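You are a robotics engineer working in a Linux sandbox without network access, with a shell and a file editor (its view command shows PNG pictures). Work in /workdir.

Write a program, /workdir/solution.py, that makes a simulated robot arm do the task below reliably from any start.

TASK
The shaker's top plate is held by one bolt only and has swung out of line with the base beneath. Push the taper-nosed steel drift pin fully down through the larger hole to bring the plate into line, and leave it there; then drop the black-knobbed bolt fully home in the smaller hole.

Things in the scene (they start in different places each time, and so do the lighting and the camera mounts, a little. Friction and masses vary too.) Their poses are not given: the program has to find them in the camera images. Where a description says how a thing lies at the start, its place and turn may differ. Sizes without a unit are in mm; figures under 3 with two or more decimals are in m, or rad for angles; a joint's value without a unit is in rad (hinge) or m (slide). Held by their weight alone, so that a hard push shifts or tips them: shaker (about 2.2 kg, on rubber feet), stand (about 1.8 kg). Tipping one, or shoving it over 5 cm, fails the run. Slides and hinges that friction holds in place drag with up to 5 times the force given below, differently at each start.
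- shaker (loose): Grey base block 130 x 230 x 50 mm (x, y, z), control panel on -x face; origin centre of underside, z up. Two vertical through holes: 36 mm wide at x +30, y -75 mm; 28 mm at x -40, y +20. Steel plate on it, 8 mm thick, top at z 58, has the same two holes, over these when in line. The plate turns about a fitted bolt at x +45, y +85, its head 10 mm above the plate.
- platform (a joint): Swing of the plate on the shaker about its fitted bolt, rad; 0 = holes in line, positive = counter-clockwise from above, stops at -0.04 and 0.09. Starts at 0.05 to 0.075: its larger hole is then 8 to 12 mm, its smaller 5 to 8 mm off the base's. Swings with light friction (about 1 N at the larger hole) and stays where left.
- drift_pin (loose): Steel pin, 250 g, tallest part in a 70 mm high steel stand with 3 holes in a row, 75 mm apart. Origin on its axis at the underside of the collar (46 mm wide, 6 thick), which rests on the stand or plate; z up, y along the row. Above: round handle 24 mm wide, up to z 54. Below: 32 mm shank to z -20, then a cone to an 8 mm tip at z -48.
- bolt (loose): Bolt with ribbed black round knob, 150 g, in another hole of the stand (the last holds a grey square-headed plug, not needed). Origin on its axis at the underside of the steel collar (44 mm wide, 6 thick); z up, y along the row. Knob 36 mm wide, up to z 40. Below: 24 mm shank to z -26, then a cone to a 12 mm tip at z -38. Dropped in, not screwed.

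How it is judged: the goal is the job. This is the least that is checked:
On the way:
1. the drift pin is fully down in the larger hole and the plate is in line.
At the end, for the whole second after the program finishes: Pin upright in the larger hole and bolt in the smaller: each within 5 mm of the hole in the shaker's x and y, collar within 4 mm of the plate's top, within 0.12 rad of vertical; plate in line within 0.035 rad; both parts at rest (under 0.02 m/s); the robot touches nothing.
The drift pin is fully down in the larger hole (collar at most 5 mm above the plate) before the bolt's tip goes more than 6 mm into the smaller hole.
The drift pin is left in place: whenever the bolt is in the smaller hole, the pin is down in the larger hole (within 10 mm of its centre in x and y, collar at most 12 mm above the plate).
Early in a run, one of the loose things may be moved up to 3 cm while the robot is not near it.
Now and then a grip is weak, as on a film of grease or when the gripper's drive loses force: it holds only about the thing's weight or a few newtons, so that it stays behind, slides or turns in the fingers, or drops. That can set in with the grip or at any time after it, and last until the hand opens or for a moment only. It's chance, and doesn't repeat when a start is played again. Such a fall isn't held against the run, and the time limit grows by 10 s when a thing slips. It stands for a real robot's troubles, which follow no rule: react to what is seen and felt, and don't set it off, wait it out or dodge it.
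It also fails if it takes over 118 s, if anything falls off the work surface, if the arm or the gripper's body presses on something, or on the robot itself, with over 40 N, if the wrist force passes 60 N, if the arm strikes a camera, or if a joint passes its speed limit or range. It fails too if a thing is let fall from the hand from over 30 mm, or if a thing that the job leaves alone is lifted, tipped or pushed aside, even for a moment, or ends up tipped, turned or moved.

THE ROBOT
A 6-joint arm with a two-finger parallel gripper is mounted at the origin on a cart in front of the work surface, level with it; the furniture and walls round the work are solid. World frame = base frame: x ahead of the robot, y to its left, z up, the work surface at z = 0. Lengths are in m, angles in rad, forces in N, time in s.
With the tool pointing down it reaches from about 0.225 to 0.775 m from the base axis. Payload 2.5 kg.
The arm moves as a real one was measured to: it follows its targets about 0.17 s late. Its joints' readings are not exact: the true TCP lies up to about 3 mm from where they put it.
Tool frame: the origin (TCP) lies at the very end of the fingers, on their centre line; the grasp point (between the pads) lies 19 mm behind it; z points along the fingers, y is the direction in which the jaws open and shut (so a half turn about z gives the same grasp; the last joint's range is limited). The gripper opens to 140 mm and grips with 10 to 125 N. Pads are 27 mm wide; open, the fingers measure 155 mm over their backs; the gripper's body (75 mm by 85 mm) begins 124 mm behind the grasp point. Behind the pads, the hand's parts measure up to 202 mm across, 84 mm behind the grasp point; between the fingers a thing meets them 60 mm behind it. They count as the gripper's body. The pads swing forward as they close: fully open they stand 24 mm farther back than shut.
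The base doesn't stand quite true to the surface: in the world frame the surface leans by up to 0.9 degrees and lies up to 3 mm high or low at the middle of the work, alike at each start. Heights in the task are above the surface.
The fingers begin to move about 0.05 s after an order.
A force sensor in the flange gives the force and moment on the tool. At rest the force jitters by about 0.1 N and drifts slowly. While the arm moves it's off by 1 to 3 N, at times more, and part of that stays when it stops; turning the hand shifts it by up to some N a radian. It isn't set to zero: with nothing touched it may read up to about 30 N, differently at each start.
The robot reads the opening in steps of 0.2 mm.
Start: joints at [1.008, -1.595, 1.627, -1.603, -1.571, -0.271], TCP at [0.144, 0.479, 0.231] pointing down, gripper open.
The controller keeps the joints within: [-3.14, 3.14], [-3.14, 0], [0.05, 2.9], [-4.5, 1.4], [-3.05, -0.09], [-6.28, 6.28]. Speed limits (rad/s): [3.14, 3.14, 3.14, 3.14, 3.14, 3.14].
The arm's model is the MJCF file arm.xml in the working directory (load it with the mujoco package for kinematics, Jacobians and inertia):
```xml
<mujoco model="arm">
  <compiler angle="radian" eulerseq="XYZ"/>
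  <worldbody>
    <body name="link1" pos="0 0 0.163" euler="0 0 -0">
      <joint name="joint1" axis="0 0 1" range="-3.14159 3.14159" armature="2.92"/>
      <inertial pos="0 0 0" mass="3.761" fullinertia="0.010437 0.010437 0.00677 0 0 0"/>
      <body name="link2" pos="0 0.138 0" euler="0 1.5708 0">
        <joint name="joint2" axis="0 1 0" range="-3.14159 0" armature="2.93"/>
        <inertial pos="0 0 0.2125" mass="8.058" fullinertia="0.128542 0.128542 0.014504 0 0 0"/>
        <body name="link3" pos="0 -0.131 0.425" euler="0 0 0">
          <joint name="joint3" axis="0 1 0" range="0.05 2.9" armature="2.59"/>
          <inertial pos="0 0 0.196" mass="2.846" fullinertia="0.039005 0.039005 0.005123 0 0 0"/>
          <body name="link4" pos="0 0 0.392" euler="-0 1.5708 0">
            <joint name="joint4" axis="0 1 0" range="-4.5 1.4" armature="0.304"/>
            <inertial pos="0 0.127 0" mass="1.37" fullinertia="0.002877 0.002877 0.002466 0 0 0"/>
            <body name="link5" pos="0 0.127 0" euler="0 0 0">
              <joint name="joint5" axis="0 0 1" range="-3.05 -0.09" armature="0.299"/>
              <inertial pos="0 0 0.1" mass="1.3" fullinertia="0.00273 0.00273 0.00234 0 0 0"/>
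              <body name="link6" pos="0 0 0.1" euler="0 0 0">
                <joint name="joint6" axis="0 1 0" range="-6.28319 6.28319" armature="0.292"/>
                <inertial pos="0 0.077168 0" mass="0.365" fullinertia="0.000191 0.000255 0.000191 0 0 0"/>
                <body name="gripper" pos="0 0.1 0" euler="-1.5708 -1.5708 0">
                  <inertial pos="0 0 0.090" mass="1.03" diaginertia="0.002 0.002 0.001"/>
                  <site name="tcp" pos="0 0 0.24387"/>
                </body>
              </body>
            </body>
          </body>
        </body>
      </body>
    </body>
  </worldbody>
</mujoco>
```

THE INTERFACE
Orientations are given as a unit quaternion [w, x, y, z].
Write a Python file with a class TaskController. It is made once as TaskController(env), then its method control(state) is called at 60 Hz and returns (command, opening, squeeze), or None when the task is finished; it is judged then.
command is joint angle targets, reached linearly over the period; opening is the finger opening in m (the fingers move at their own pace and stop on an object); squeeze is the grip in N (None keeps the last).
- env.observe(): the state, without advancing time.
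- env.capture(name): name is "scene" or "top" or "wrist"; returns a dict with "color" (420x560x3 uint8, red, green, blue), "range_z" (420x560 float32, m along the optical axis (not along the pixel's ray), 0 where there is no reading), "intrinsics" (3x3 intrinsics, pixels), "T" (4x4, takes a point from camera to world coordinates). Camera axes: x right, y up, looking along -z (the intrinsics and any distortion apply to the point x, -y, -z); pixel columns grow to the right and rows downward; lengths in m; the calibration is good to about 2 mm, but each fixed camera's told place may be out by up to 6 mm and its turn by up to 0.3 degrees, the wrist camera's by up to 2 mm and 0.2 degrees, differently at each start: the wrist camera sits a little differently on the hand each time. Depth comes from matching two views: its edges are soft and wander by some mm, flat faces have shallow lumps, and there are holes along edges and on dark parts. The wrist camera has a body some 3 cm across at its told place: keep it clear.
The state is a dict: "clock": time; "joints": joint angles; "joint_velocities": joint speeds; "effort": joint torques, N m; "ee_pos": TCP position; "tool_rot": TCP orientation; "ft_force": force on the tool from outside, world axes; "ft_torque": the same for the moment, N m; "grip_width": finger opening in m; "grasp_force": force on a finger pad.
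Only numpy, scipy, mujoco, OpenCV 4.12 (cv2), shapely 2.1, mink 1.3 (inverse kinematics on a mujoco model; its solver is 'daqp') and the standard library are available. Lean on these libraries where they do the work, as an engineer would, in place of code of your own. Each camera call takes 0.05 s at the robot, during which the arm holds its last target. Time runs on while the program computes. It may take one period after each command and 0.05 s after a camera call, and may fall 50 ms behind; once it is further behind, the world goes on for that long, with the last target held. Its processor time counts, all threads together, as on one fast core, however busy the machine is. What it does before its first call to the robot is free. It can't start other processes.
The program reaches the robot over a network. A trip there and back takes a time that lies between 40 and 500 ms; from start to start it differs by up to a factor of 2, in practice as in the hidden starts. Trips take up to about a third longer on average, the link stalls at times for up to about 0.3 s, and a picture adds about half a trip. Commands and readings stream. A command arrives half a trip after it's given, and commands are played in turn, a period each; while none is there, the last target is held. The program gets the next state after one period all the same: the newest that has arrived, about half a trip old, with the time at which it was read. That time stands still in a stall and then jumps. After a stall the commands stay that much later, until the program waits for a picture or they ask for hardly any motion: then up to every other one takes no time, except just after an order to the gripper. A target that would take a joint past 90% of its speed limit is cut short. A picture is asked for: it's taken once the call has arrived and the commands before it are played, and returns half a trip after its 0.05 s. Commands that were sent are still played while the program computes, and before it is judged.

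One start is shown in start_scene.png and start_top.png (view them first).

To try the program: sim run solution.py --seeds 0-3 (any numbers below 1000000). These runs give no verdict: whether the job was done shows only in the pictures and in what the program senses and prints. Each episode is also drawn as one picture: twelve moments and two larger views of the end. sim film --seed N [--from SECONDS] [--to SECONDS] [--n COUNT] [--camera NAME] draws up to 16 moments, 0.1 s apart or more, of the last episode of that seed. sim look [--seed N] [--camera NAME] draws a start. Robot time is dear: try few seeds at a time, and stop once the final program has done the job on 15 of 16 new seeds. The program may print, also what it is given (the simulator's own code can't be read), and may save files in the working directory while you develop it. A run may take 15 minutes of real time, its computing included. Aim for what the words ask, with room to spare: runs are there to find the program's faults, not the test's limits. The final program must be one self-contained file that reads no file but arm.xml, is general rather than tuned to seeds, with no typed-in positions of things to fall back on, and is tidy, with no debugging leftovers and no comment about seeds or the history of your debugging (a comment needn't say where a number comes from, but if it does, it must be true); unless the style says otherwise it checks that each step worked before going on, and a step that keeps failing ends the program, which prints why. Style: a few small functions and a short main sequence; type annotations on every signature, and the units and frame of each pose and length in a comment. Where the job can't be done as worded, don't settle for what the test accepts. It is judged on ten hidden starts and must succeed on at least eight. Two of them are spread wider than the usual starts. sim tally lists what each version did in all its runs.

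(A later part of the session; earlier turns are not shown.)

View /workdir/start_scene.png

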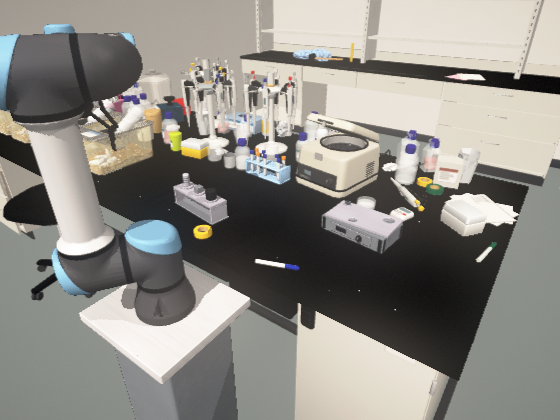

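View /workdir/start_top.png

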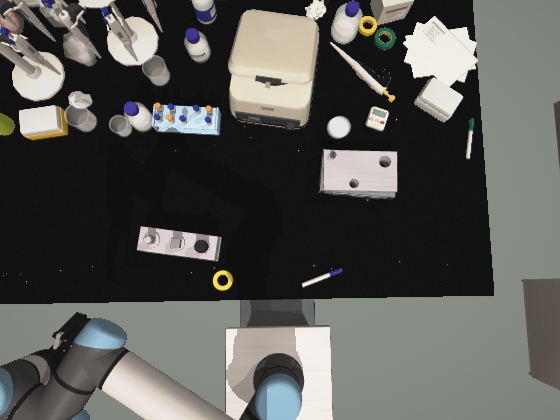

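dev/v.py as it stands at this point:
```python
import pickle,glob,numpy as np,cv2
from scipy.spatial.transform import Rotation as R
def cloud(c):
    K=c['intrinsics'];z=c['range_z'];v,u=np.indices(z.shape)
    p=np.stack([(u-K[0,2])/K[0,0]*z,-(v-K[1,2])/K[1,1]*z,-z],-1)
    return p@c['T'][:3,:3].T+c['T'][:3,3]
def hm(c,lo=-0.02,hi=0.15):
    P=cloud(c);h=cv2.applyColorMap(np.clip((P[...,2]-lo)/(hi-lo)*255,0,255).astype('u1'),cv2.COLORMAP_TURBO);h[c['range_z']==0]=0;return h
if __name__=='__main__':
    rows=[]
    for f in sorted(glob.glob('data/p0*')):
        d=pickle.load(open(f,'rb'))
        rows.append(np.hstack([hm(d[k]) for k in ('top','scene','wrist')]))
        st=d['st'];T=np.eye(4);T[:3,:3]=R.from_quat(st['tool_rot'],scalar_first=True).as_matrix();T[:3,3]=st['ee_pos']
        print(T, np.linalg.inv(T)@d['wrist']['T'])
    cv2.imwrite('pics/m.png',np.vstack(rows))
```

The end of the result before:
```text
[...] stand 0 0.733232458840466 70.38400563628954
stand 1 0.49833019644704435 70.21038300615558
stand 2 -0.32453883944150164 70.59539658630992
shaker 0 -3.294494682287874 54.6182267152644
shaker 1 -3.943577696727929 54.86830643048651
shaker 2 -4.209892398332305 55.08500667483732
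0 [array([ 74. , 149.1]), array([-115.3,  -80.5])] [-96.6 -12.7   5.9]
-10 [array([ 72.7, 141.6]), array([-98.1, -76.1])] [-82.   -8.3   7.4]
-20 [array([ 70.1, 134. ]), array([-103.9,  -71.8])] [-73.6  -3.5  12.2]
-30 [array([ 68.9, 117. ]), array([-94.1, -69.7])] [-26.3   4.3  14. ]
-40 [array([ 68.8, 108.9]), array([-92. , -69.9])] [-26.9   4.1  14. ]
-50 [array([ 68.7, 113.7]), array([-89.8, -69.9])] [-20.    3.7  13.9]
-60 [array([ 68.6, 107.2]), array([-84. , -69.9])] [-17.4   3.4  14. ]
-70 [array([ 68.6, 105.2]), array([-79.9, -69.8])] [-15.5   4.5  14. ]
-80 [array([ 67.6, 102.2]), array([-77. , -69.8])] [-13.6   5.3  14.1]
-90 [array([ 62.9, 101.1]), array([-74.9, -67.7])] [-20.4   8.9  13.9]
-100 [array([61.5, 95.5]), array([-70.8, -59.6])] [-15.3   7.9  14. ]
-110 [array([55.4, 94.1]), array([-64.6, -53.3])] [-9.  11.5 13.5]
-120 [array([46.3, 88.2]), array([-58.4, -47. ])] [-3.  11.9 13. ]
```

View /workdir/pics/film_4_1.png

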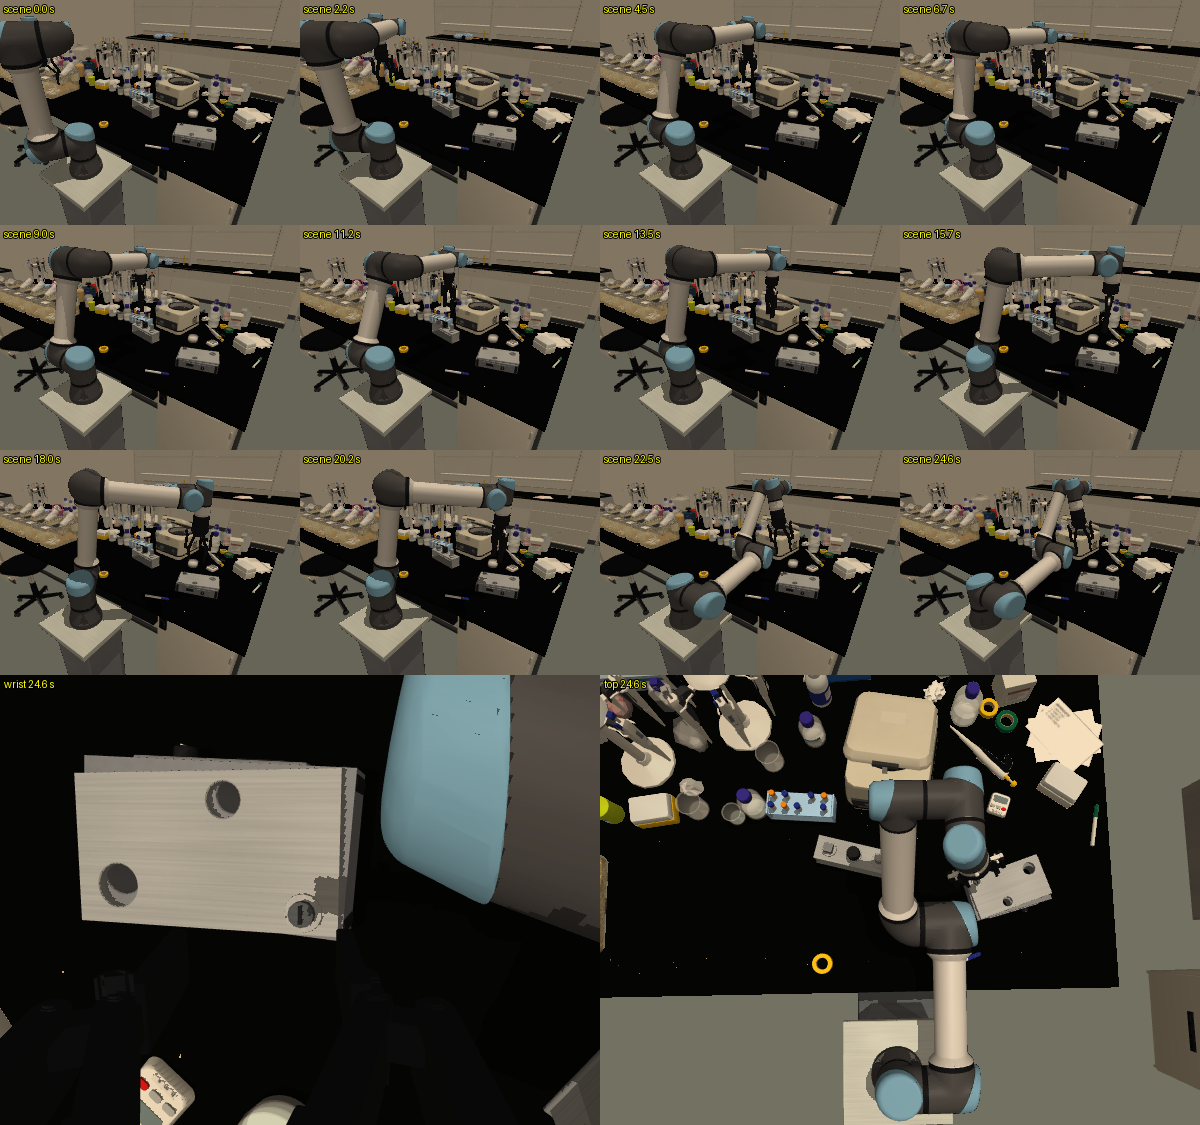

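```bash
cd /workdir; cat > dev/plate.py <<'E'
import sys; sys.path.insert(0,'dev')
from v import *
import time
from scipy.optimize import least_squares
from scipy.special import expit
np.set_printoptions(linewidth=250,suppress=True,precision=2)
def rot2(a): return np.array([[np.cos(a),-np.sin(a)],[np.sin(a),np.cos(a)]])
H=[((.03,-.075),.018),((-.04,.02),.014)];PIV=np.array([.045,.085])
def sdf(p,half,c=0):
    d=(abs(p-c)-half).max(1)
    for c,r in H: d=np.maximum(d,r-np.linalg.norm(p-c,axis=1))
    return d
def fit(c,g,free=False):
    P=cloud(c)[c['range_z']>0];eye=c['T'][:3,3]
    L=(P[:,:2]-g[:2])@rot2(g[2]);top=P[(abs(L)<[.05,.1]).all(1)&(abs(P[:,2]-.058)<.015)]
    keep=abs(top[:,2]-np.median(top[:,2]))<.004;A=np.c_[top[:,:2],np.ones(len(top))]
    for t in(.002,.001,.001):
        pl=np.linalg.lstsq(A[keep],top[keep,2],rcond=None)[0];keep=abs(A@pl-top[:,2])<t
    ht=lambda P:P[...,2]-P[...,:2]@pl[:2]-pl[2]
    h=ht(P);he=ht(eye)
    at=lambda z:eye[:2]+(P[:,:2]-eye[:2])*((he-z)/(he-h))[:,None]
    a,b=at(-.004),at(-.012)
    x=np.r_[g,.06,0,0,0,0,0,0]
    for soft,band,st in((.003,.02,7),(.0007,.004,1)):
        def model(x,a,b):
            a=((a-x[:2])@rot2(x[2])-PIV)@rot2(x[3])+PIV;b=(b-x[:2])@rot2(x[2])
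            if not free: x=x*(np.arange(10)<4)
            return sdf(a,np.array([.065,.115])+x[4:6],x[8:10]),sdf(b,np.array([.065,.115])+x[6:8])
        da,db=model(x,a,b);s=np.flatnonzero((h<.003)&(np.minimum(abs(da),abs(db))<band))[::st]
        def res(x):
            da,db=model(x,a[s],b[s]);pa,pb=expit(-da/soft),expit(-db/soft)
            return -(1-pa)*(2-pb)-np.clip(h[s]/.008,-2,0)
        r=least_squares(res,x,x_scale=[1,1,10,10]+[1]*6,max_nfev=15);x=r.x
    big=x[:2]+rot2(x[2])@H[0][0]
    print(x*1000,big*1000,pl*1000,np.sqrt(np.mean(r.fun**2)),len(s))
if __name__=='__main__':
  for f,g in zip(sorted(glob.glob('data/p1*')),([.505,-.317,.3],[.451,.236,-.3])):
    d=pickle.load(open(f,'rb'))
    for free in (1,0):
      for j in range(3): t=time.time();fit(d['shaker%d'%j],np.array(g),free)
    print(time.time()-t)
E
python dev/plate.py
```

```text
[ 528.32 -336.42  276.46   58.92   -3.1    -3.44   -0.26   -1.07    0.14    0.2 ] [ 577.65 -400.38] [ 0.64 -9.56 57.96] 0.21091824568860804 11894
[ 528.75 -334.96  272.49   64.24   -3.14   -2.74   -0.73   -0.77   -0.08   -0.17] [ 577.83 -399.12] [ 1.36 -8.64 57.63] 0.20057820931982662 19120
[ 532.03 -336.16  267.06   64.21   -3.16   -2.03   -0.71    0.67   -0.25   -0.61] [ 580.76 -400.58] [10.2  -8.07 57.2 ] 0.17115473053751068 14183
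[ 528.8  -337.62  280.43   45.05    0.      0.      0.      0.      0.      0.  ] [ 578.39 -401.39] [ 0.64 -9.56 57.96] 0.5852124947512184 9383
[ 528.89 -335.4   284.42   45.63    0.      0.      0.      0.      0.      0.  ] [ 578.73 -398.96] [ 1.36 -8.64 57.63] 0.5817697928649076 14953
[ 553.75 -337.36  504.15 -193.1     0.      0.      0.      0.      0.      0.  ] [ 616.24 -388.54] [10.2  -8.07 57.2 ] 0.5138576174075832 14420
1.6211700439453125
[ 449.09  219.1  -281.94   66.92   -3.04   -2.15   -0.64   -0.66   -0.21   -0.21] [457.03 138.72] [  0.11 -12.44  57.41] 0.2408225538659766 12059
[ 448.86  218.43 -281.36   61.64   -2.81   -2.37   -0.21    0.32   -0.3     0.33] [456.85 138.05] [  3.36 -10.87  55.67] 0.20834500128441746 15551
[ 449.45  219.02 -283.13   64.69   -3.04   -2.28   -0.17   -0.43    0.31    0.02] [457.3  138.62] [  0.21 -16.28  58.54] 0.21673401020351338 16577
[ 449.36  218.08 -273.92   49.04    0.      0.      0.      0.      0.      0.  ] [457.96 137.77] [  0.11 -12.44  57.41] 0.577055489583842 9681
[ 448.98  218.18 -271.66   42.46    0.      0.      0.      0.      0.      0.  ] [457.76 137.88] [  3.36 -10.87  55.67] 0.5559907950414126 12831
[ 449.43  218.98 -280.06   54.37    0.      0.      0.      0.      0.      0.  ] [457.53 138.61] [  0.21 -16.28  58.54] 0.519102271891087 14703
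0.8887650966644287
```

```bash
cd /workdir; cat > solution.py <<'E'
"""Line up the shaker's plate with the drift pin, then drop the bolt home.

Lengths are in m, angles in rad, forces in N, times in s. Points and poses are in the world
(robot base) frame unless a comment says otherwise. A tool pose is a 4x4 tool-to-world matrix.
"""
from collections.abc import Callable, Generator, Iterable
from pathlib import Path
from typing import Any, NamedTuple

import cv2
import mink
import mujoco
import numpy as np
from scipy import ndimage
from scipy.interpolate import make_interp_spline
from scipy.optimize import least_squares
from scipy.spatial.transform import Rotation
from scipy.special import expit

Array = np.ndarray
type Steps[T] = Generator[None, None, T]  # an action: yields once a control period, returns a T


class Part(NamedTuple):
    """A turned part. Its frame: origin on the axis under the collar, z towards the head."""
    name: str
    outline: Array  # (radius, z) corners from the head's top to the tip, m, part frame
    hole: Array  # centre of the hole it goes in, (x, y), m, shaker frame
    hole_radius: float  # m


class Placement(NamedTuple):
    """Where a part is; world frame, or tool frame for a part in the hand."""
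    origin: Array  # m
    up: Array  # unit vector from the tip to the head


class Shaker(NamedTuple):
    pose: Array  # base's (x, y, yaw), m and rad, world
    swing: float  # plate's turn from in line, rad
    top: Array  # plate's top, z = top @ (x, y, 1), m, world


class View(NamedTuple):
    points: Array  # N x 3, m, world
    areas: Array  # what each point's pixel covers, square to the camera's axis, m^2
    crisp: Array  # False for points on the soft edges of the depth picture
    eye: Array  # camera's place, m, world


class Retry(Exception):
    """A step did not work, and the part has to be looked for again."""


PIN = Part("drift pin", np.array([(0, 54), (12, 54), (12, 6), (23, 6), (23, 0), (16, 0), (16, -20),
                                  (4, -48), (0, -48)]) / 1e3, np.array([0.030, -0.075]), 0.018)
BOLT = Part("bolt", np.array([(0, 40), (18, 40), (18, 6), (22, 6), (22, 0), (12, 0), (12, -26),
                              (6, -38), (0, -38)]) / 1e3, np.array([-0.040, 0.020]), 0.014)
COLLAR_TOP = 0.006  # m, part frame
PIVOT = np.array([0.045, 0.085])  # the fitted bolt, m, shaker frame
BASE_HALF = np.array([0.065, 0.115])  # half sizes, m, each in its own frame
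PLATE_HALF = np.array([0.062, 0.112])
STAND_HALF = np.array([0.031, 0.109])
BASE_TOP, PLATE_TOP, STAND_TOP = 0.050, 0.058, 0.070  # m above the work surface

CELL = 0.004  # side of a height map's cell, m
MAP_CORNER = np.array([0.20, -0.70])  # least (x, y) of a height map, m, world
MAP_SHAPE = (190, 350)  # cells along x and y
UP = np.array([0.0, 0.0, 1.0])

RATE = 60  # control periods a second
TRAVEL_Z = 0.225  # TCP height, m, world: a part hanging by its very end still clears the others
OPENING = 0.064  # m
CARRY_GRIP, INSERT_GRIP = 50.0, 18.0  # N; in the lighter grip a blocked part slides, sparing the wrist
CONTACT = 10.0  # change of wrist force that stops a guarded move, N
ATTEMPTS = 5  # picks of each part


# ---------------------------------------------------------------- geometry

def turn(angle: float) -> Array:
    """2x2 counter-clockwise rotation by angle (rad)."""
    return np.array([[np.cos(angle), -np.sin(angle)], [np.sin(angle), np.cos(angle)]])


def unit(vector: Array) -> Array:
    return vector / np.linalg.norm(vector)


def tool_pose(position: Array, rotation: Array) -> Array:
    """Pose from a TCP position (m, world) and a 3x3 tool-to-world rotation."""
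    return np.block([[rotation, position[:, None]], [np.zeros((1, 3)), np.ones((1, 1))]])


def shifted(pose: Array, offset: Array) -> Array:
    """The pose moved by offset (m, world)."""
    return tool_pose(pose[:3, 3] + offset, pose[:3, :3])


def moved(pose: Array, placement: Placement) -> Placement:
    """The placement taken through a 4x4 change of frame."""
    return Placement(pose[:3, :3] @ placement.origin + pose[:3, 3], pose[:3, :3] @ placement.up)


def seat(shaker: Shaker, part: Part, swing: float = 0.0) -> Placement:
    """The part resting in its hole in the plate, were that swung by swing (rad)."""
    xy = shaker.pose[:2] + turn(shaker.pose[2]) @ (PIVOT + turn(swing) @ (part.hole - PIVOT))
    return Placement(np.r_[xy, shaker.top @ np.r_[xy, 1]], unit(np.r_[-shaker.top[:2], 1]))


def outside_box(xy: Array, pose: Array, half: Array) -> Array:
    """How far (m) points lie outside a rectangle at pose (x, y, yaw); negative inside."""
    return (np.abs((xy - pose[:2]) @ turn(pose[2])) - half).max(axis=-1)


def outside_slab(xy: Array, half: Array) -> Array:
    """How far (m) points, in its own frame, lie off a slab that has the shaker's two holes."""
    holes = [part.hole_radius - np.linalg.norm(xy - part.hole, axis=1) for part in (PIN, BOLT)]
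    return np.max([outside_box(xy, np.zeros(3), half), *holes], axis=0)


def off_part(points: Array, part: Part, at: Placement) -> Array:
    """Distance (m) of each point from the part's surface."""
    z = (points - at.origin) @ at.up
    radius = np.linalg.norm(points - at.origin - z[:, None] * at.up, axis=1)
    (r0, z0), (dr, dz) = part.outline[:-1].T[..., None], np.diff(part.outline, axis=0).T[..., None]
    along = np.clip(((radius - r0) * dr + (z - z0) * dz) / (dr**2 + dz**2), 0, 1)
    return np.sqrt(((radius - r0 - along * dr)**2 + (z - z0 - along * dz)**2).min(axis=0))


# ---------------------------------------------------------------- vision

def to_view(picture: dict[str, Array]) -> View:
    depth, (fx, _, cx, _, fy, cy) = picture["range_z"], picture["intrinsics"].flat[:6]
    rows, cols = np.nonzero(depth)
    z, to_world = depth[rows, cols], picture["T"]
    points = np.c_[(cols - cx) / fx * z, (cy - rows) / fy * z, -z] @ to_world[:3, :3].T
    kernel = np.ones((3, 3), np.uint8)
    spread = cv2.dilate(depth, kernel) - cv2.erode(np.where(depth > 0, depth, np.float32(9)), kernel)
    return View(points + to_world[:3, 3], z**2 / (fx * fy), spread[rows, cols] < 8 * z / fx,
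                to_world[:3, 3])


def only(view: View, keep: Array) -> View:
    return View(view.points[keep], view.areas[keep], view.crisp[keep], view.eye)


def heights(points: Array, plane: Array) -> Array:
    """Height (m) of points above the plane z = plane @ (x, y, 1)."""
    return points[..., 2] - points[..., :2] @ plane[:2] - plane[2]


def fit_level(points: Array, z: float) -> Array:
    """The nearly level plane that most of the points near height z (m, world) lie on."""
    points = points[np.abs(points[:, 2] - z) < 0.02][::5]
    if len(points) < 200:
        raise Retry("a surface is not in the picture")
    plane = np.array([0, 0, np.median(points[:, 2])])
    for tolerance in (0.006, 0.004, 0.002, 0.0015):  # m
        near = points[np.abs(heights(points, plane)) < tolerance]
        plane = np.linalg.lstsq(np.c_[near[:, :2], np.ones(len(near))], near[:, 2])[0]
    return plane


def cells(points: Array) -> tuple[Array, Array]:
    """Height map indices of points; those beyond the map go to its border."""
    index = np.clip((points[:, :2] - MAP_CORNER) / CELL, 0, np.array(MAP_SHAPE) - 1).astype(int)
    return index[:, 0], index[:, 1]


def cell_centres() -> Array:
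    """(x, y) of every cell of a height map, m, world."""
    return MAP_CORNER + (np.moveaxis(np.indices(MAP_SHAPE), 0, -1) + 0.5) * CELL


def height_map(points: Array, z: Array) -> Array:
    """The greatest z (m) of the points in each cell; -inf where there are none."""
    grid = np.full(MAP_SHAPE, -np.inf)
    np.maximum.at(grid, cells(points), z)
    return grid


def bench_map(view: View) -> Array:
    """Height map above the work surface from the top camera, gaps filled from the nearest cell."""
    points = view.points[(view.points[:, 0] > MAP_CORNER[0]) & (view.points[:, 2] < 0.4)]
    grid = height_map(points, heights(points, fit_level(points, 0.0)))
    nearest = ndimage.distance_transform_edt(np.isinf(grid), return_distances=False, return_indices=True)
    return grid[tuple(nearest)]


def find_box(bench: Array, half: Array, top: float) -> Array:
    """(x, y, yaw) of a free-standing box of these half sizes and height (m), yaw within a quarter turn."""
    lid = (np.abs(bench - top) < 0.008) + 0.5 * ((bench >= top + 0.008) & (bench < top + 0.06))
    lid, low = lid.astype(np.float32), (bench < 0.03).astype(np.float32)
    offsets = (np.moveaxis(np.indices((81, 81)), 0, -1) - 40) * CELL
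    best, pose = 0.0, np.zeros(3)
    for yaw in np.arange(-np.pi / 2, np.pi / 2, 0.05):
        outside = outside_box(offsets, np.array([0, 0, yaw]), half)
        inner, rim = outside < -0.002, (outside > 0.006) & (outside < 0.02)
        score = cv2.filter2D(lid, -1, inner / inner.sum()) * cv2.filter2D(low, -1, rim / rim.sum())
        if score.max() > best:
            best, pose = score.max(), np.r_[cell_centres().reshape(-1, 2)[score.argmax()], yaw]
    if best < 0.45:
        raise Retry(f"no box {top * 1e3:.0f} mm high is seen on the bench")
    return pose


def fit_shaker(view: View, guess: Array) -> Shaker:
    """Fit the plate's and the base's edges and holes, starting from the base's rough (x, y, yaw)."""
    outside = outside_box(view.points[:, :2], guess, BASE_HALF)
    top = fit_level(view.points[outside < -0.01], PLATE_TOP)
    points = view.points[(outside < 0.06) & (heights(view.points, top) < 0.003)]
    height, eye_height, step = heights(points, top), heights(view.eye, top), PLATE_TOP - BASE_TOP
    rays = (points[:, :2] - view.eye[:2]) / (eye_height - height)[:, None]
    seen = np.clip(-height / step, 0, 2)  # 0 on the plate, 1 on the base, 2 past both

    def misses(x: Array, pick: Array) -> Array:
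        """By how much (m) the picked rays miss the plate and the base, for x = (x, y, yaw, swing)."""
        plate, base = ((view.eye[:2] + rays[pick] * (eye_height + depth * step) - x[:2]) @ turn(x[2])
                       for depth in (0.5, 1.5))
        return np.array([outside_slab((plate - PIVOT) @ turn(x[3]) + PIVOT, PLATE_HALF),
                         outside_slab(base, BASE_HALF)])

    def errors(x: Array, pick: Array, blur: float) -> Array:
        past_plate, past_base = expit(misses(x, pick) / blur)
        return np.r_[past_plate * (1 + past_base) - seen[pick], 3000 * blur * (x[3] - 0.04)]

    x = np.r_[guess, 0.04]
    for blur, stride in ((0.008, 61), (0.0025, 17), (0.0007, 3)):  # m, pixels
        pick = np.arange(0, len(points), stride)
        pick = pick[np.abs(misses(x, pick)).min(axis=0) < 6 * blur]
        fit = least_squares(errors, x, x_scale=[1, 1, 10, 10], max_nfev=10, args=(pick, blur))
        x = fit.x
    if len(pick) < 500 or np.std(fit.fun) > 0.4:
        raise Retry("the shaker's outline does not fit the picture")
    return Shaker(x[:3], x[3], top)


def fit_part(view: View, part: Part, guesses: Iterable[Placement]) -> tuple[Placement, float]:
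    """The best fit from the guesses, and the area of the picture it explains, in collar areas."""
    sample = view.points[::len(view.points) // 500 + 1]

    def refine(guess: Placement) -> tuple[Placement, float]:
        sideways = np.linalg.svd(guess.up[None])[2][1:]

        def placed(x: Array) -> Placement:
            return Placement(guess.origin + x[:3], unit(guess.up + x[3:] @ sideways))

        x = np.zeros(5)
        for scale in (0.004, 0.001):  # m
            x = least_squares(lambda x: off_part(sample, part, placed(x)), x, loss="cauchy", f_scale=scale,
                              x_scale=[1, 1, 1, 30, 30], max_nfev=12, ftol=1e-3).x
        explained = view.areas[off_part(view.points, part, placed(x)) < 0.002].sum()
        return placed(x), explained / (np.pi * part.outline[:, 0].max()**2)

    return max(map(refine, guesses), key=lambda fit: fit[1])


def find_part(view: View, part: Part, spot: Array) -> Placement | None:
    """The part, standing or lying, among the things near spot ((x, y), m, world)."""
    height = heights(view.points, fit_level(view.points, 0.0))
    off_tops = np.abs(height[:, None] - [BASE_TOP, PLATE_TOP, STAND_TOP]).min(axis=1) > 0.003
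    near = np.linalg.norm(view.points[:, :2] - spot, axis=1) < 0.17
    view = only(view, view.crisp & near & off_tops & (height > 0.006) & (height < 0.17))
    cover = np.zeros(MAP_SHAPE)
    np.add.at(cover, cells(view.points), view.areas)
    solid = ndimage.binary_opening(ndimage.binary_closing(cover > 0.3 * CELL**2))
    labels = ndimage.grey_dilation(ndimage.label(solid)[0], 3)[cells(view.points)]
    best, best_score = None, 0.62
    for label in np.unique(labels[labels > 0]):
        blob = only(view, labels == label)
        if not 0.0008 < blob.areas.sum() < 0.007:  # m^2
            continue
        middle, z = blob.points.mean(axis=0), blob.points[:, 2]
        peak = blob.points[z > np.percentile(z, 97) - 0.004].mean(axis=0)
        length = np.linalg.eigh(np.cov(blob.points.T))[1][:, -1]
        guesses = [Placement(peak - part.outline[0, 1] * UP, UP)]
        guesses += [Placement(middle - 0.012 * UP, way * length) for way in (1, -1)]
        found, score = fit_part(blob, part, guesses)
        score /= 1 + 0.45 * np.linalg.norm(found.up[:2])  # from the side a part covers more
        if score > best_score:
            best, best_score = found, score
    return best


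def part_in_hand(view: View, part: Part, hand: Array, expected: Placement) -> Placement:
    """Where the held part is now; it and expected are in the tool frame."""
    local = (view.points - hand[:3, 3]) @ hand[:3, :3]
    pads = (np.abs(local[:, 0]) < 0.017) & (np.abs(local[:, 1]) > part.outline[1, 0] - 0.003)
    near = (np.linalg.norm(local - expected.origin, axis=1) < 0.07) & (np.abs(local[:, 1]) < 0.03)
    view = only(view._replace(points=local), view.crisp & near & ~(pads & (local[:, 2] < 0.004)))
    if len(view.points) > 200:
        guesses = [Placement(expected.origin - slide * expected.up, expected.up) for slide in (0, 0.012, 0.026)]
        found, score = fit_part(view, part, guesses)
        if score > 0.35:
            return found
    raise Retry("it is not seen in the hand")


def new_things(before: Array, now: Array, boxes: list[tuple[Array, Array, float]]) -> list[Array]:
    """(x, y) of what has turned up between two bench maps; boxes are (pose, half sizes, height)."""
    ground = ndimage.maximum_filter(before, 3)
    for pose, half, top in boxes:
        ground[outside_box(cell_centres(), pose, half) < 0.008] = top
    labels, count = ndimage.label(ndimage.binary_opening(now - ground > 0.012))
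    blobs = [cell_centres()[labels == label] for label in range(1, count + 1)]
    return [blob.mean(axis=0) for blob in sorted(blobs, key=len, reverse=True) if 40 < len(blob) < 450]


# ---------------------------------------------------------------- choosing hand poses

def hand_points() -> Array:
    """Points (m, tool frame) that fill the open hand, the wrist camera and the wrist."""
    boxes = [((-14, 14), (32, 42), (-20, 0)), ((-14, 14), (32, 56), (-36, -20)),
             ((-19, 19), (32, 86), (-140, -36)), ((-45, 45), (0, 45), (-390, -140)),
             ((62, 100), (0, 36), (-245, -205))]  # mm, mirrored in y
    half = np.vstack([np.stack(np.meshgrid(*(np.linspace(a, b, (b - a) // 9 + 2) for a, b in box)), -1)
                      .reshape(-1, 3) for box in boxes]) / 1e3
    return np.vstack([half, half * [1, -1, 1]])


HAND_POINTS = hand_points()


def clearance(pose: Array, ground: Array) -> float:
    """Least height (m) of the open hand at pose above the ground, a height map in world z."""
    points = HAND_POINTS @ pose[:3, :3].T + pose[:3, 3]
    return (points[:, 2] - ground[cells(points)]).min()


def grasps(part: Part, at: Placement, heading: Array) -> list[Array]:
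    """Tool poses with the jaws across the part's head: in line with the part and upright first,
    then those with the tool's x along heading (a unit vector, world)."""
    across = np.cross(at.up, UP if abs(at.up[2]) < 0.9 else heading)
    options = []
    for roll in np.radians(np.arange(0, 360, 15)):
        y = Rotation.from_rotvec(roll * at.up).apply(unit(across))
        for slant in np.radians([0, 20, -20, 35, -35, 45, -45, 55, -55, 65, -65]):
            z = Rotation.from_rotvec(slant * y).apply(-at.up)
            x, lean = np.cross(y, z), np.arccos(np.clip(-z[2], -1, 1))
            grip_height = COLLAR_TOP + 0.006 + 0.0135 * abs(np.sin(slant))  # pads clear the collar
            if lean < np.radians(52):
                tcp = at.origin + grip_height * at.up + 0.004 * abs(np.sin(slant)) * z
                cost = slant**2 + 0.1 * abs(slant) + lean**2 + 2 * y[2]**2 - 0.03 * x @ heading
                options.append((cost, tool_pose(tcp, np.c_[x, y, z])))
    return [pose for _, pose in sorted(options, key=lambda option: option[0])]


def placing(held: Placement, goal: Placement, rotation: Array) -> Array:
    """The tool pose, turned least from rotation (3x3), that puts the held part (tool frame) at goal."""
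    rotation = Rotation.align_vectors(goal.up, rotation @ held.up)[0].as_matrix() @ rotation
    return tool_pose(goal.origin - rotation @ held.origin, rotation)


# ---------------------------------------------------------------- the robot

class Robot:
    """Keeps the current command, and offers motions as generators that change it."""

    def __init__(self, env: Any) -> None:
        self.env = env
        self.model = mink.Configuration(mujoco.MjModel.from_xml_path(str(Path(__file__).with_name("arm.xml"))))
        self.tcp_task = mink.FrameTask("tcp", "site", position_cost=1.0, orientation_cost=0.3, lm_damping=0.5)
        self.state = env.observe()
        self.home = np.array(self.state["joints"])  # rad; hand down, out of the top camera's way
        self.joints, self.opening, self.squeeze = self.home, OPENING, CARRY_GRIP  # rad, m, N

    def pose(self, joints: Array | None = None) -> Array:
        """Tool pose at these joint angles, or at the commanded ones."""
        self.model.update(self.joints if joints is None else joints)
        return self.model.get_transform_frame_to_world("tcp", "site").as_matrix()

    def solve(self, pose: Array, seed: Array | None = None) -> Array | None:
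        """Joint angles for a tool pose; without a seed, in the starting posture. None if out of reach."""
        if seed is None:
            start, seed = self.pose(self.home), self.home.copy()
            seed[0] += np.arctan2(pose[1, 3], pose[0, 3]) - np.arctan2(start[1, 3], start[0, 3])
            twist = self.pose(seed)[:3, :3].T @ pose[:3, :3]
            seed[5] += np.arctan2(twist[1, 0] - twist[0, 1], twist[0, 0] + twist[1, 1])
        self.model.update(seed)
        self.tcp_task.set_target(mink.SE3.from_matrix(pose))
        for _ in range(25):
            if np.abs(self.tcp_task.compute_error(self.model)).max() < 2e-5:
                return self.model.q if self.model.q[2] > 0.25 else None
            self.model.integrate_inplace(mink.solve_ik(self.model, [self.tcp_task], 1.0, "daqp", 1e-8), 1.0)
        return None

    def path(self, goal: Array, keep_posture: bool) -> Array:
        """Joint angles at even steps of a straight TCP line to the goal pose."""
        start, end = self.pose()[:3, 3], self.solve(goal, self.joints if keep_posture else None)
        path = [self.joints]
        if end is not None:
            for share in np.linspace(0, 1, 4 + int(np.linalg.norm(goal[:3, 3] - start) / 0.04))[1:]:
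                seed = self.joints + share * (end - self.joints)
                position = start + share * (goal[:3, 3] - start)
                path.append(self.solve(tool_pose(position, self.pose(seed)[:3, :3]), seed))
        if end is None or any(joints is None for joints in path):
            raise Retry(f"{goal[:3, 3].round(3)} is out of reach")
        return np.array(path)

    def move(self, goal: Array, speed: float = 0.25, keep_posture: bool = True) -> Steps[None]:
        """Go smoothly to the goal pose at a mean speed (m/s) of at most speed."""
        path = self.path(goal, keep_posture)
        distance = np.linalg.norm(goal[:3, 3] - self.pose()[:3, 3])
        sweep = np.abs(np.diff(path, axis=0)).max() * (len(path) - 1)  # rad
        time = np.linspace(0, 1, int(RATE * max(distance / speed, sweep / 1.0, 2 * distance**0.5, 0.2)))
        curve = make_interp_spline(np.linspace(0, 1, len(path)), path)
        for self.joints in curve(time**3 * (10 - 15 * time + 6 * time**2)):
            yield

    def feel(self, goal: Array, speed: float, free_force: Array) -> Steps[bool]:
        """Go to the goal pose at an even speed (m/s). If the force strays from free_force (N, world),
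        go back to where that was felt and return False."""
        path = self.path(goal, True)
        steps = int(RATE * np.linalg.norm(goal[:3, 3] - self.pose()[:3, 3]) / speed) + 2
        curve = make_interp_spline(np.linspace(0, 1, len(path)), path)
        for self.joints in curve(np.linspace(0, 1, steps)):
            if np.linalg.norm(self.state["ft_force"] - free_force) > CONTACT:
                for self.joints in np.linspace(self.joints, self.state["joints"], 6):
                    yield
                return False
            yield
        return True

    def wait(self, done: Callable[[], bool], timeout: float = 2.5) -> Steps[None]:
        """Hold still until done() or for timeout (s)."""
        for _ in range(int(timeout * RATE)):
            if done():
                return
            yield

    def settle(self) -> Steps[None]:
        yield from self.wait(lambda: np.abs(self.state["joints"] - self.joints).max() < 6e-4)

    def look(self) -> Steps[View]:
        yield from self.settle()
        view = to_view(self.env.capture("wrist"))
        yield
        return view

    def close(self) -> Steps[None]:
        self.opening, self.squeeze = 0.0, CARRY_GRIP
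        yield from self.wait(lambda: self.state["grip_width"] < OPENING - 0.012)
        for _ in range(12):
            width, clock = self.state["grip_width"], self.state["clock"]
            yield from self.wait(lambda: self.state["clock"] > clock + 0.15)
            if abs(self.state["grip_width"] - width) < 0.0003:
                return

    def open(self) -> Steps[None]:
        self.opening = OPENING
        yield from self.wait(lambda: abs(self.state["grip_width"] - OPENING) < 0.004)

    def rise(self) -> Steps[None]:
        """Go straight up to the travelling height."""
        pose = self.pose()
        if pose[2, 3] < TRAVEL_Z - 0.005:
            yield from self.move(shifted(pose, (TRAVEL_Z - pose[2, 3]) * UP))

    def travel(self, goal: Array) -> Steps[None]:
        """Go, at the travelling height, to straight above the goal pose."""
        yield from self.rise()
        yield from self.move(shifted(goal, (TRAVEL_Z - goal[2, 3]) * UP), keep_posture=False)


# ---------------------------------------------------------------- the job

class Job:
    """The steps of the task, and what has been seen of the bench."""

    def __init__(self, robot: Robot) -> None:
        self.robot = robot
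        self.first_bench = bench_map(to_view(robot.env.capture("top")))
        self.stand = find_box(self.first_bench, STAND_HALF, STAND_TOP)  # (x, y, yaw)
        self.shaker = find_box(self.first_bench, PLATE_HALF, PLATE_TOP)  # (x, y, yaw)
        self.clutter = self.first_bench - 0.01  # height map of all else, less its error in world z
        for pose, half in ((self.stand, STAND_HALF), (self.shaker, BASE_HALF)):
            self.clutter[outside_box(cell_centres(), pose, half) < 0.02] = -np.inf
        self.heading = np.r_[turn(self.stand[2])[:, 1], 0]  # the row; jaws across it miss the neighbours
        self.spot = self.stand[:2]  # where the part in work should be, (x, y), m, world

    def view_of(self, spot: Array) -> Steps[View]:
        """Look down on spot ((x, y), m, world); the hand, and what it holds, stay in the picture."""
        reachable = spot * min(1, 0.72 / np.linalg.norm(spot))
        rotation = np.c_[self.heading, np.cross(-UP, self.heading), -UP]
        yield from self.robot.travel(tool_pose(np.r_[reachable, 0] - 0.045 * self.heading, rotation))
        return (yield from self.robot.look())

    def ground(self, view: View, part: Part | None = None, at: Placement | None = None) -> Array:
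        """Height map (world z) of what the hand must stay above, leaving out the part at at."""
        hand = self.robot.pose()
        keep = view.crisp & ((view.points - hand[:3, 3]) @ hand[:3, 2] > 0.07)
        points = view.points[keep][::3]
        if part is not None:
            points = points[off_part(points, part, at) > 0.005]
        return np.maximum(height_map(points, points[:, 2]), self.clutter)

    def choose(self, poses: Iterable[Array], ground: Array) -> Array:
        """The first tool pose that is clear of the ground and can be reached from above."""
        for pose in poses:
            above = shifted(pose, (TRAVEL_Z - pose[2, 3]) * UP)
            if clearance(pose, ground) > 0.003 and all(self.robot.solve(p) is not None for p in (pose, above)):
                return pose
        raise Retry("there is no room for the hand")

    def locate(self, part: Part) -> Steps[tuple[Placement, View]]:
        """Find the part where it should be, or else wherever the top camera sees something new."""
        view = yield from self.view_of(self.spot)
        if found := find_part(view, part, self.spot):
            return found, view
        yield from self.robot.travel(self.robot.pose(self.robot.home))
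        yield from self.robot.settle()
        bench = bench_map(to_view(self.robot.env.capture("top")))
        boxes = [(find_box(bench, half, top), half, top)
                 for half, top in ((STAND_HALF, STAND_TOP), (BASE_HALF, PLATE_TOP))]
        for spot in new_things(self.first_bench, bench, boxes)[:3]:
            view = yield from self.view_of(spot)
            if found := find_part(view, part, spot):
                return found, view
        raise Retry("it is nowhere to be seen")

    def is_home(self, part: Part, at: Placement, view: View) -> bool:
        """Whether the part is fully down in its hole and the plate is in line."""
        if outside_box(at.origin[:2], self.shaker, BASE_HALF) > 0.01 or at.up[2] < np.cos(0.1):
            return False
        shaker = fit_shaker(view, self.shaker)
        error = at.origin - seat(shaker, part).origin
        print(f"{part.name}: {np.round(error * 1e3, 1)} mm from its seat, plate at {shaker.swing:.3f} rad")
        return np.linalg.norm(error[:2]) < 0.004 and abs(error[2]) < 0.0025 and abs(shaker.swing) < 0.03

    def check_held(self, part: Part) -> None:
        if abs(self.robot.state["grip_width"] - 2 * part.outline[1, 0]) > 0.006:
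            raise Retry("it is not between the fingers")

    def pick(self, part: Part, at: Placement, view: View) -> Steps[Placement]:
        """Take the part by its head and lift it; returns where it is in the tool frame."""
        robot, self.spot = self.robot, at.origin[:2]
        standing = at.up[2] > np.cos(0.5)
        way_out = at.up if standing else UP
        grasp = self.choose(grasps(part, at, self.heading), self.ground(view, part, at))
        ready = shifted(grasp, (part.outline[0, 1] + 0.005) * way_out)
        yield from robot.travel(ready)
        yield from robot.move(ready)
        view = yield from robot.look()
        near = view.crisp & (off_part(view.points, part, at) < 0.004)
        again, score = fit_part(only(view, near), part, [at]) if near.sum() > 200 else (at, 0.0)
        if score < 0.5 or np.linalg.norm(again.origin - at.origin) > 0.008:
            raise Retry("it has moved")
        grasp = shifted(grasp, again.origin - at.origin)
        if not (yield from robot.feel(grasp, 0.04, robot.state["ft_force"])):
            raise Retry("the fingers met something")
        yield from robot.settle()
        yield from robot.close()
        self.check_held(part)
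        yield from robot.move(shifted(grasp, 0.055 * way_out), 0.08)
        yield from robot.rise()
        gripped = moved(np.linalg.inv(grasp), again)
        held = yield from self.inspect(part, gripped)
        if standing and (gripped.origin - held.origin) @ gripped.up > 0.005:
            yield from self.lower(part, held, again, again, grasp)
            raise Retry("it slid in the fingers and was put back")
        return held

    def inspect(self, part: Part, held: Placement) -> Steps[Placement]:
        """Check that the part is still held, and see where it is in the tool frame."""
        view = yield from self.robot.look()
        self.check_held(part)
        return part_in_hand(view, part, self.robot.pose(), held)

    def lower(self, part: Part, held: Placement, mouth: Placement, goal: Placement, pose: Array) -> Steps[None]:
        """Enter the tip at mouth, push the part down to goal and let go; the hand is turned as in pose."""
        robot, length = self.robot, -part.outline[-1, 1]

        def raised(place: Placement, height: float) -> Array:
            return shifted(placing(held, place, pose[:3, :3]), height * place.up)

        for _ in range(3):
            yield from robot.move(raised(mouth, length + 0.025))
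            held = yield from self.inspect(part, held)
            robot.squeeze = INSERT_GRIP
            free_force = robot.state["ft_force"]
            yield from robot.move(raised(mouth, length + 0.006))
            for height, speed in ((length - 0.02, 0.018), (0.004, 0.015), (-0.002, 0.005)):  # m, m/s
                if not (yield from robot.feel(raised(goal, height), speed, free_force)):
                    break
            yield from robot.settle()
            if (moved(robot.pose(), held).origin - goal.origin) @ goal.up < 0.015:
                yield from robot.open()
                yield from robot.move(shifted(robot.pose(), 0.05 * goal.up))
                return
        raise Retry("it does not enter the hole")

    def insert(self, part: Part, held: Placement) -> Steps[None]:
        """Carry the held part (tool frame) to the shaker and seat it in its hole."""
        robot = self.robot
        self.spot = self.shaker[:2] + turn(self.shaker[2]) @ part.hole
        view = yield from self.view_of(self.spot)
        self.check_held(part)
        held = part_in_hand(view, part, robot.pose(), held)
        shaker = fit_shaker(view, self.shaker)
        self.shaker = shaker.pose
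        mouth, goal = seat(shaker, part, shaker.swing / 2), seat(shaker, part)
        spins = Rotation.from_rotvec(np.outer(np.radians(sorted(range(-180, 180, 15), key=abs)), UP))
        rotation = placing(held, goal, robot.pose()[:3, :3])[:3, :3]
        pose = self.choose((placing(held, goal, spin @ rotation) for spin in spins.as_matrix()),
                           self.ground(view, part, moved(robot.pose(), held)))
        yield from robot.travel(pose)
        yield from self.lower(part, held, mouth, goal, pose)

    def install(self, part: Part) -> Steps[bool]:
        """Work on the part until it is seen to be home; False if that keeps failing."""
        self.spot = self.stand[:2]
        for attempt in range(ATTEMPTS + 1):
            try:
                at, view = yield from self.locate(part)
                if self.is_home(part, at, view):
                    return True
                if attempt < ATTEMPTS:
                    held = yield from self.pick(part, at, view)
                    yield from self.insert(part, held)
            except Retry as reason:
                print(f"{part.name}, at {self.robot.state['clock']:.0f} s: {reason}")
                yield from self.robot.open()
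        return False


def main(robot: Robot) -> Steps[None]:
    try:
        job = Job(robot)
    except Retry as reason:
        print(f"Stopped: {reason}.")
        return
    for part in (PIN, BOLT):
        if not (yield from job.install(part)):
            print(f"Stopped: the {part.name} is not home after {ATTEMPTS} attempts.")
            return
    print("Done: the plate is in line, and the pin and the bolt are home.")


class TaskController:
    def __init__(self, env: Any) -> None:
        self.robot = Robot(env)
        self.steps = main(self.robot)

    def control(self, state: dict[str, Any]) -> tuple[Array, float, float] | None:
        """The next (joint targets in rad, opening in m, squeeze in N), or None when finished."""
        self.robot.state = state
        try:
            next(self.steps)
        except StopIteration:
            return None
        return self.robot.joints, self.robot.opening, self.robot.squeeze
E
cat > dev/off.py <<'E'
import sys; sys.path[:0]=['dev','.']
from v import hm
import pickle,glob,time,numpy as np,cv2
import solution as S
from solution import *
np.set_printoptions(linewidth=250,suppress=True,precision=2)
_fp=S.fit_part
def fp(v,p,g):
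    r=_fp(v,p,g); print('     fit',p.name,len(v.points),round(v.areas.sum()*1e6),r[0].origin*1e3,r[0].up*100,round(r[1],2)); return r
S.fit_part=fp
if __name__=='__main__':
  for f in sorted(glob.glob('data/p1*')):
    d=pickle.load(open(f,'rb'));t=time.time()
    b=bench_map(to_view(d['top']));st=find_box(b,STAND_HALF,STAND_TOP);sh=find_box(b,PLATE_HALF,PLATE_TOP);print(st,sh,time.time()-t)
    for j in range(3):
        v=to_view(d['stand%d'%j])
        for p in (PIN,BOLT):
            t=time.time();r=find_part(v,p,st[:2]);print(p.name,r and r.origin*1e3,time.time()-t)
        P=v.points;q=P[(abs(P[:,2]-.07)<.003)&(outside_box(P[:,:2],st,STAND_HALF)<.02)&v.crisp];print(cv2.minAreaRect((q[:,:2]*1e3).astype('f4')))
    for j in range(3):
        v=to_view(d['shaker%d'%j])
        for o in ([0,0,0],[.03,.025,.1],[-.03,.02,-.15]):
            t=time.time();r=fit_shaker(v,sh+o);print(r.pose*1e3,r.swing,seat(r,PIN).origin*1e3,time.time()-t)
E
OMP_NUM_THREADS=1 python dev/off.py
```

```text
[ 0.64  0.12 -0.27] [ 0.51 -0.32  0.33] 1.1166694164276123
     fit drift pin 1605 1095 [615.96  41.43  69.5 ] [ 1.18  0.44 99.99] 0.64
     fit drift pin 1602 931 [640.71 129.7   91.96] [ 40.38  89.1  -20.75] 0.38
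     fit drift pin 1826 1075 [653.54 183.94  72.25] [-12.15  20.77  97.06] 0.37
     fit drift pin 8294 4606 [799.46  76.51 106.52] [27.46 45.81 84.54] 0.53
drift pin [615.96  41.43  69.5 ] 0.2506103515625
     fit bolt 1605 1095 [615.11  39.95  85.57] [ -6.38 -16.99 -98.34] 0.47
     fit bolt 1602 931 [632.42 115.32  68.64] [-1.68  3.25 99.93] 0.6
     fit bolt 1826 1075 [652.57 187.06  55.59] [-1.74  1.86 99.97] 0.57
     fit bolt 8294 4606 [804.6   85.68 120.26] [-15.04 -52.48 -83.78] 0.48
bolt None 0.18007254600524902
((633.8739624023438, 114.27369689941406), (226.79959106445312, 67.17890167236328), 76.01839447021484)
     fit drift pin 1959 1018 [615.4   42.81  69.43] [-1.31  1.57 99.98] 0.61
     fit drift pin 1894 910 [648.52 107.73  92.69] [ 82.06 -55.35 -14.26] 0.38
     fit drift pin 1993 1080 [652.59 188.11  73.75] [-1.56 -1.22 99.98] 0.4
drift pin None 0.14630722999572754
     fit bolt 1959 1018 [615.16  41.37  85.39] [-13.23 -13.31 -98.22] 0.44
     fit bolt 1894 910 [633.89 115.8   68.6 ] [-0.73  1.63 99.98] 0.59
     fit bolt 1993 1080 [652.05 187.49  55.56] [ 0.03 -1.02 99.99] 0.54
bolt None 0.15533018112182617
((634.9144287109375, 115.175048828125), (226.5310821533203, 68.6932373046875), 75.74724578857422)
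     fit drift pin 2155 1123 [616.08  39.33  69.81] [ -0.03   0.4  100.  ] 0.67
     fit drift pin 1928 926 [628.1  119.36  55.53] [ 8.34 -7.46 99.37] 0.38
     fit drift pin 1885 1013 [644.76 181.61  42.59] [10.08  6.17 99.3 ] 0.37
     fit drift pin 1190 904 [767.47 203.29  58.97] [ -3.43  -1.06 -99.94] 0.22
     fit drift pin 8225 5088 [799.34  76.85  97.57] [22.06 -2.47 97.51] 0.68
drift pin [616.08  39.33  69.81] 0.23560738563537598
     fit bolt 2155 1123 [616.74  37.95  85.75] [  1.14 -19.23 -98.13] 0.47
     fit bolt 1928 926 [635.84 113.44  68.86] [ 0.75  2.1  99.98] 0.61
     fit bolt 1885 1013 [652.91 186.27  55.83] [ 1.17  0.38 99.99] 0.52
     fit bolt 1190 904 [763.4  195.92  44.28] [-18.92  23.82 -95.26] 0.2
     fit bolt 8225 5088 [801.33  77.25 105.36] [ -8.88  -0.52 -99.6 ] 0.59
bolt None 0.3031773567199707
((634.9375610351562, 112.89447021484375), (227.06771850585938, 68.0405044555664), 75.9298095703125)
[ 528.68 -337.01  277.99] 0.05770296274031414 [ 578.11 -400.9    62.17] 0.13733339309692383
[ 528.72 -336.97  278.12] 0.0578335509797409 [ 578.16 -400.86   62.1 ] 0.1485140323638916
[ 528.65 -337.    277.84] 0.058697108858666074 [ 578.07 -400.9    62.17] 0.14528107643127441
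[ 529.05 -335.31  276.41] 0.06045493172576332 [ 578.38 -399.27   61.89] 0.20944857597351074
[ 529.07 -335.35  276.33] 0.060641954779988745 [ 578.4  -399.32   61.83] 0.14448952674865723
[ 529.01 -335.32  276.43] 0.060322734387972754 [ 578.34 -399.28   61.99] 0.14664840698242188
[ 532.87 -336.87  275.57] 0.05556251404722006 [ 582.14 -400.88   66.34] 0.12145209312438965
[ 532.92 -336.88  275.1 ] 0.0559632568390903 [ 582.16 -400.91   66.24] 0.11605167388916016
[ 532.8  -336.84  275.97] 0.057047292075547554 [ 582.1  -400.82   66.42] 0.11461997032165527
[ 0.57 -0.08  0.63] [ 0.45  0.24 -0.27] 0.9095139503479004
     fit drift pin 1945 995 [527.89 -28.43  93.54] [ 93.75 -31.51 -14.79] 0.4
     fit drift pin 1658 1022 [558.75 -85.16  70.07] [ 0.51 -1.97 99.98] 0.61
     fit drift pin 1530 1049 [ 603.33 -145.01   77.14] [-0.72  6.33 99.8 ] 0.38
drift pin None 0.14115476608276367
     fit bolt 1945 995 [512.18 -23.48  69.43] [-0.89  0.74 99.99] 0.65
     fit bolt 1658 1022 [559.1  -85.75  85.5 ] [  4.55 -14.63 -98.82] 0.45
     fit bolt 1530 1049 [ 603.29 -143.17   58.66] [ -0.4   -0.43 100.  ] 0.53
bolt [512.18 -23.48  69.43] 0.15331459045410156
((559.4740600585938, -86.65093231201172), (68.72096252441406, 222.15621948242188), 36.881675720214844)
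     fit drift pin 2291 1128 [521.08 -29.89  56.28] [-8.96  7.37 99.32] 0.44
     fit drift pin 2033 1061 [557.07 -85.35  69.93] [-1.04  0.72 99.99] 0.63
     fit drift pin 1967 1051 [ 598.51 -147.46   81.85] [-47.24 -46.71  74.75] 0.4
drift pin [557.07 -85.35  69.93] 0.13113784790039062
     fit bolt 2291 1128 [512.02 -24.98  69.53] [-0.74  1.81 99.98] 0.74
     fit bolt 2033 1061 [555.45 -85.19  86.17] [-18.01  -4.38 -98.27] 0.44
     fit bolt 1967 1051 [ 603.06 -144.74   58.37] [ 0.84  1.46 99.99] 0.53
bolt [512.02 -24.98  69.53] 0.14397788047790527
((558.13232421875, -84.84070587158203), (67.95184326171875, 227.4071807861328), 37.483009338378906)
     fit drift pin 2235 1076 [513.19 -33.88  56.12] [-0.88 12.72 99.18] 0.41
     fit drift pin 1986 1021 [558.72 -83.13  70.16] [ 0.97  1.79 99.98] 0.61
     fit drift pin 2041 1076 [ 593.73 -143.35   45.8 ] [13.45  0.69 99.09] 0.39
drift pin None 0.12925195693969727
     fit bolt 2235 1076 [513.02 -23.88  69.27] [  0.12  -0.4  100.  ] 0.7
     fit bolt 1986 1021 [559.76 -82.89  86.1 ] [ 14.73   5.24 -98.77] 0.43
     fit bolt 2041 1076 [ 603.13 -143.51   58.88] [ 0.57  1.56 99.99] 0.54
bolt [513.02 -23.88  69.27] 0.1516714096069336
((558.923095703125, -84.14910125732422), (68.76629638671875, 229.31764221191406), 37.19941329956055)
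[ 449.21  218.55 -276.9 ] 0.0625745419109294 [457.57 138.21  55.71] 0.10304832458496094
[ 449.24  218.52 -277.49] 0.06239478642375853 [457.55 138.17  55.71] 0.10791468620300293
[ 449.15  218.61 -277.47] 0.06274812613323763 [457.46 138.26  55.81] 0.11487150192260742
[ 448.82  218.38 -279.48] 0.0603523656887785 [456.96 138.02  55.65] 0.14294075965881348
[ 448.83  218.4  -279.28] 0.06046763110999936 [457.   138.04  55.67] 0.13351964950561523
[ 448.89  218.42 -279.  ] 0.059686406357206845 [457.07 138.06  55.69] 0.13945937156677246
[ 449.55  218.78 -283.53] 0.06563429253447041 [457.37 138.39  56.35] 0.14202189445495605
[ 449.52  218.74 -283.75] 0.06569297878532708 [457.32 138.34  56.36] 0.13163280487060547
[ 449.53  218.81 -283.77] 0.06541851162089617 [457.33 138.41  56.47] 0.12866592407226562
```

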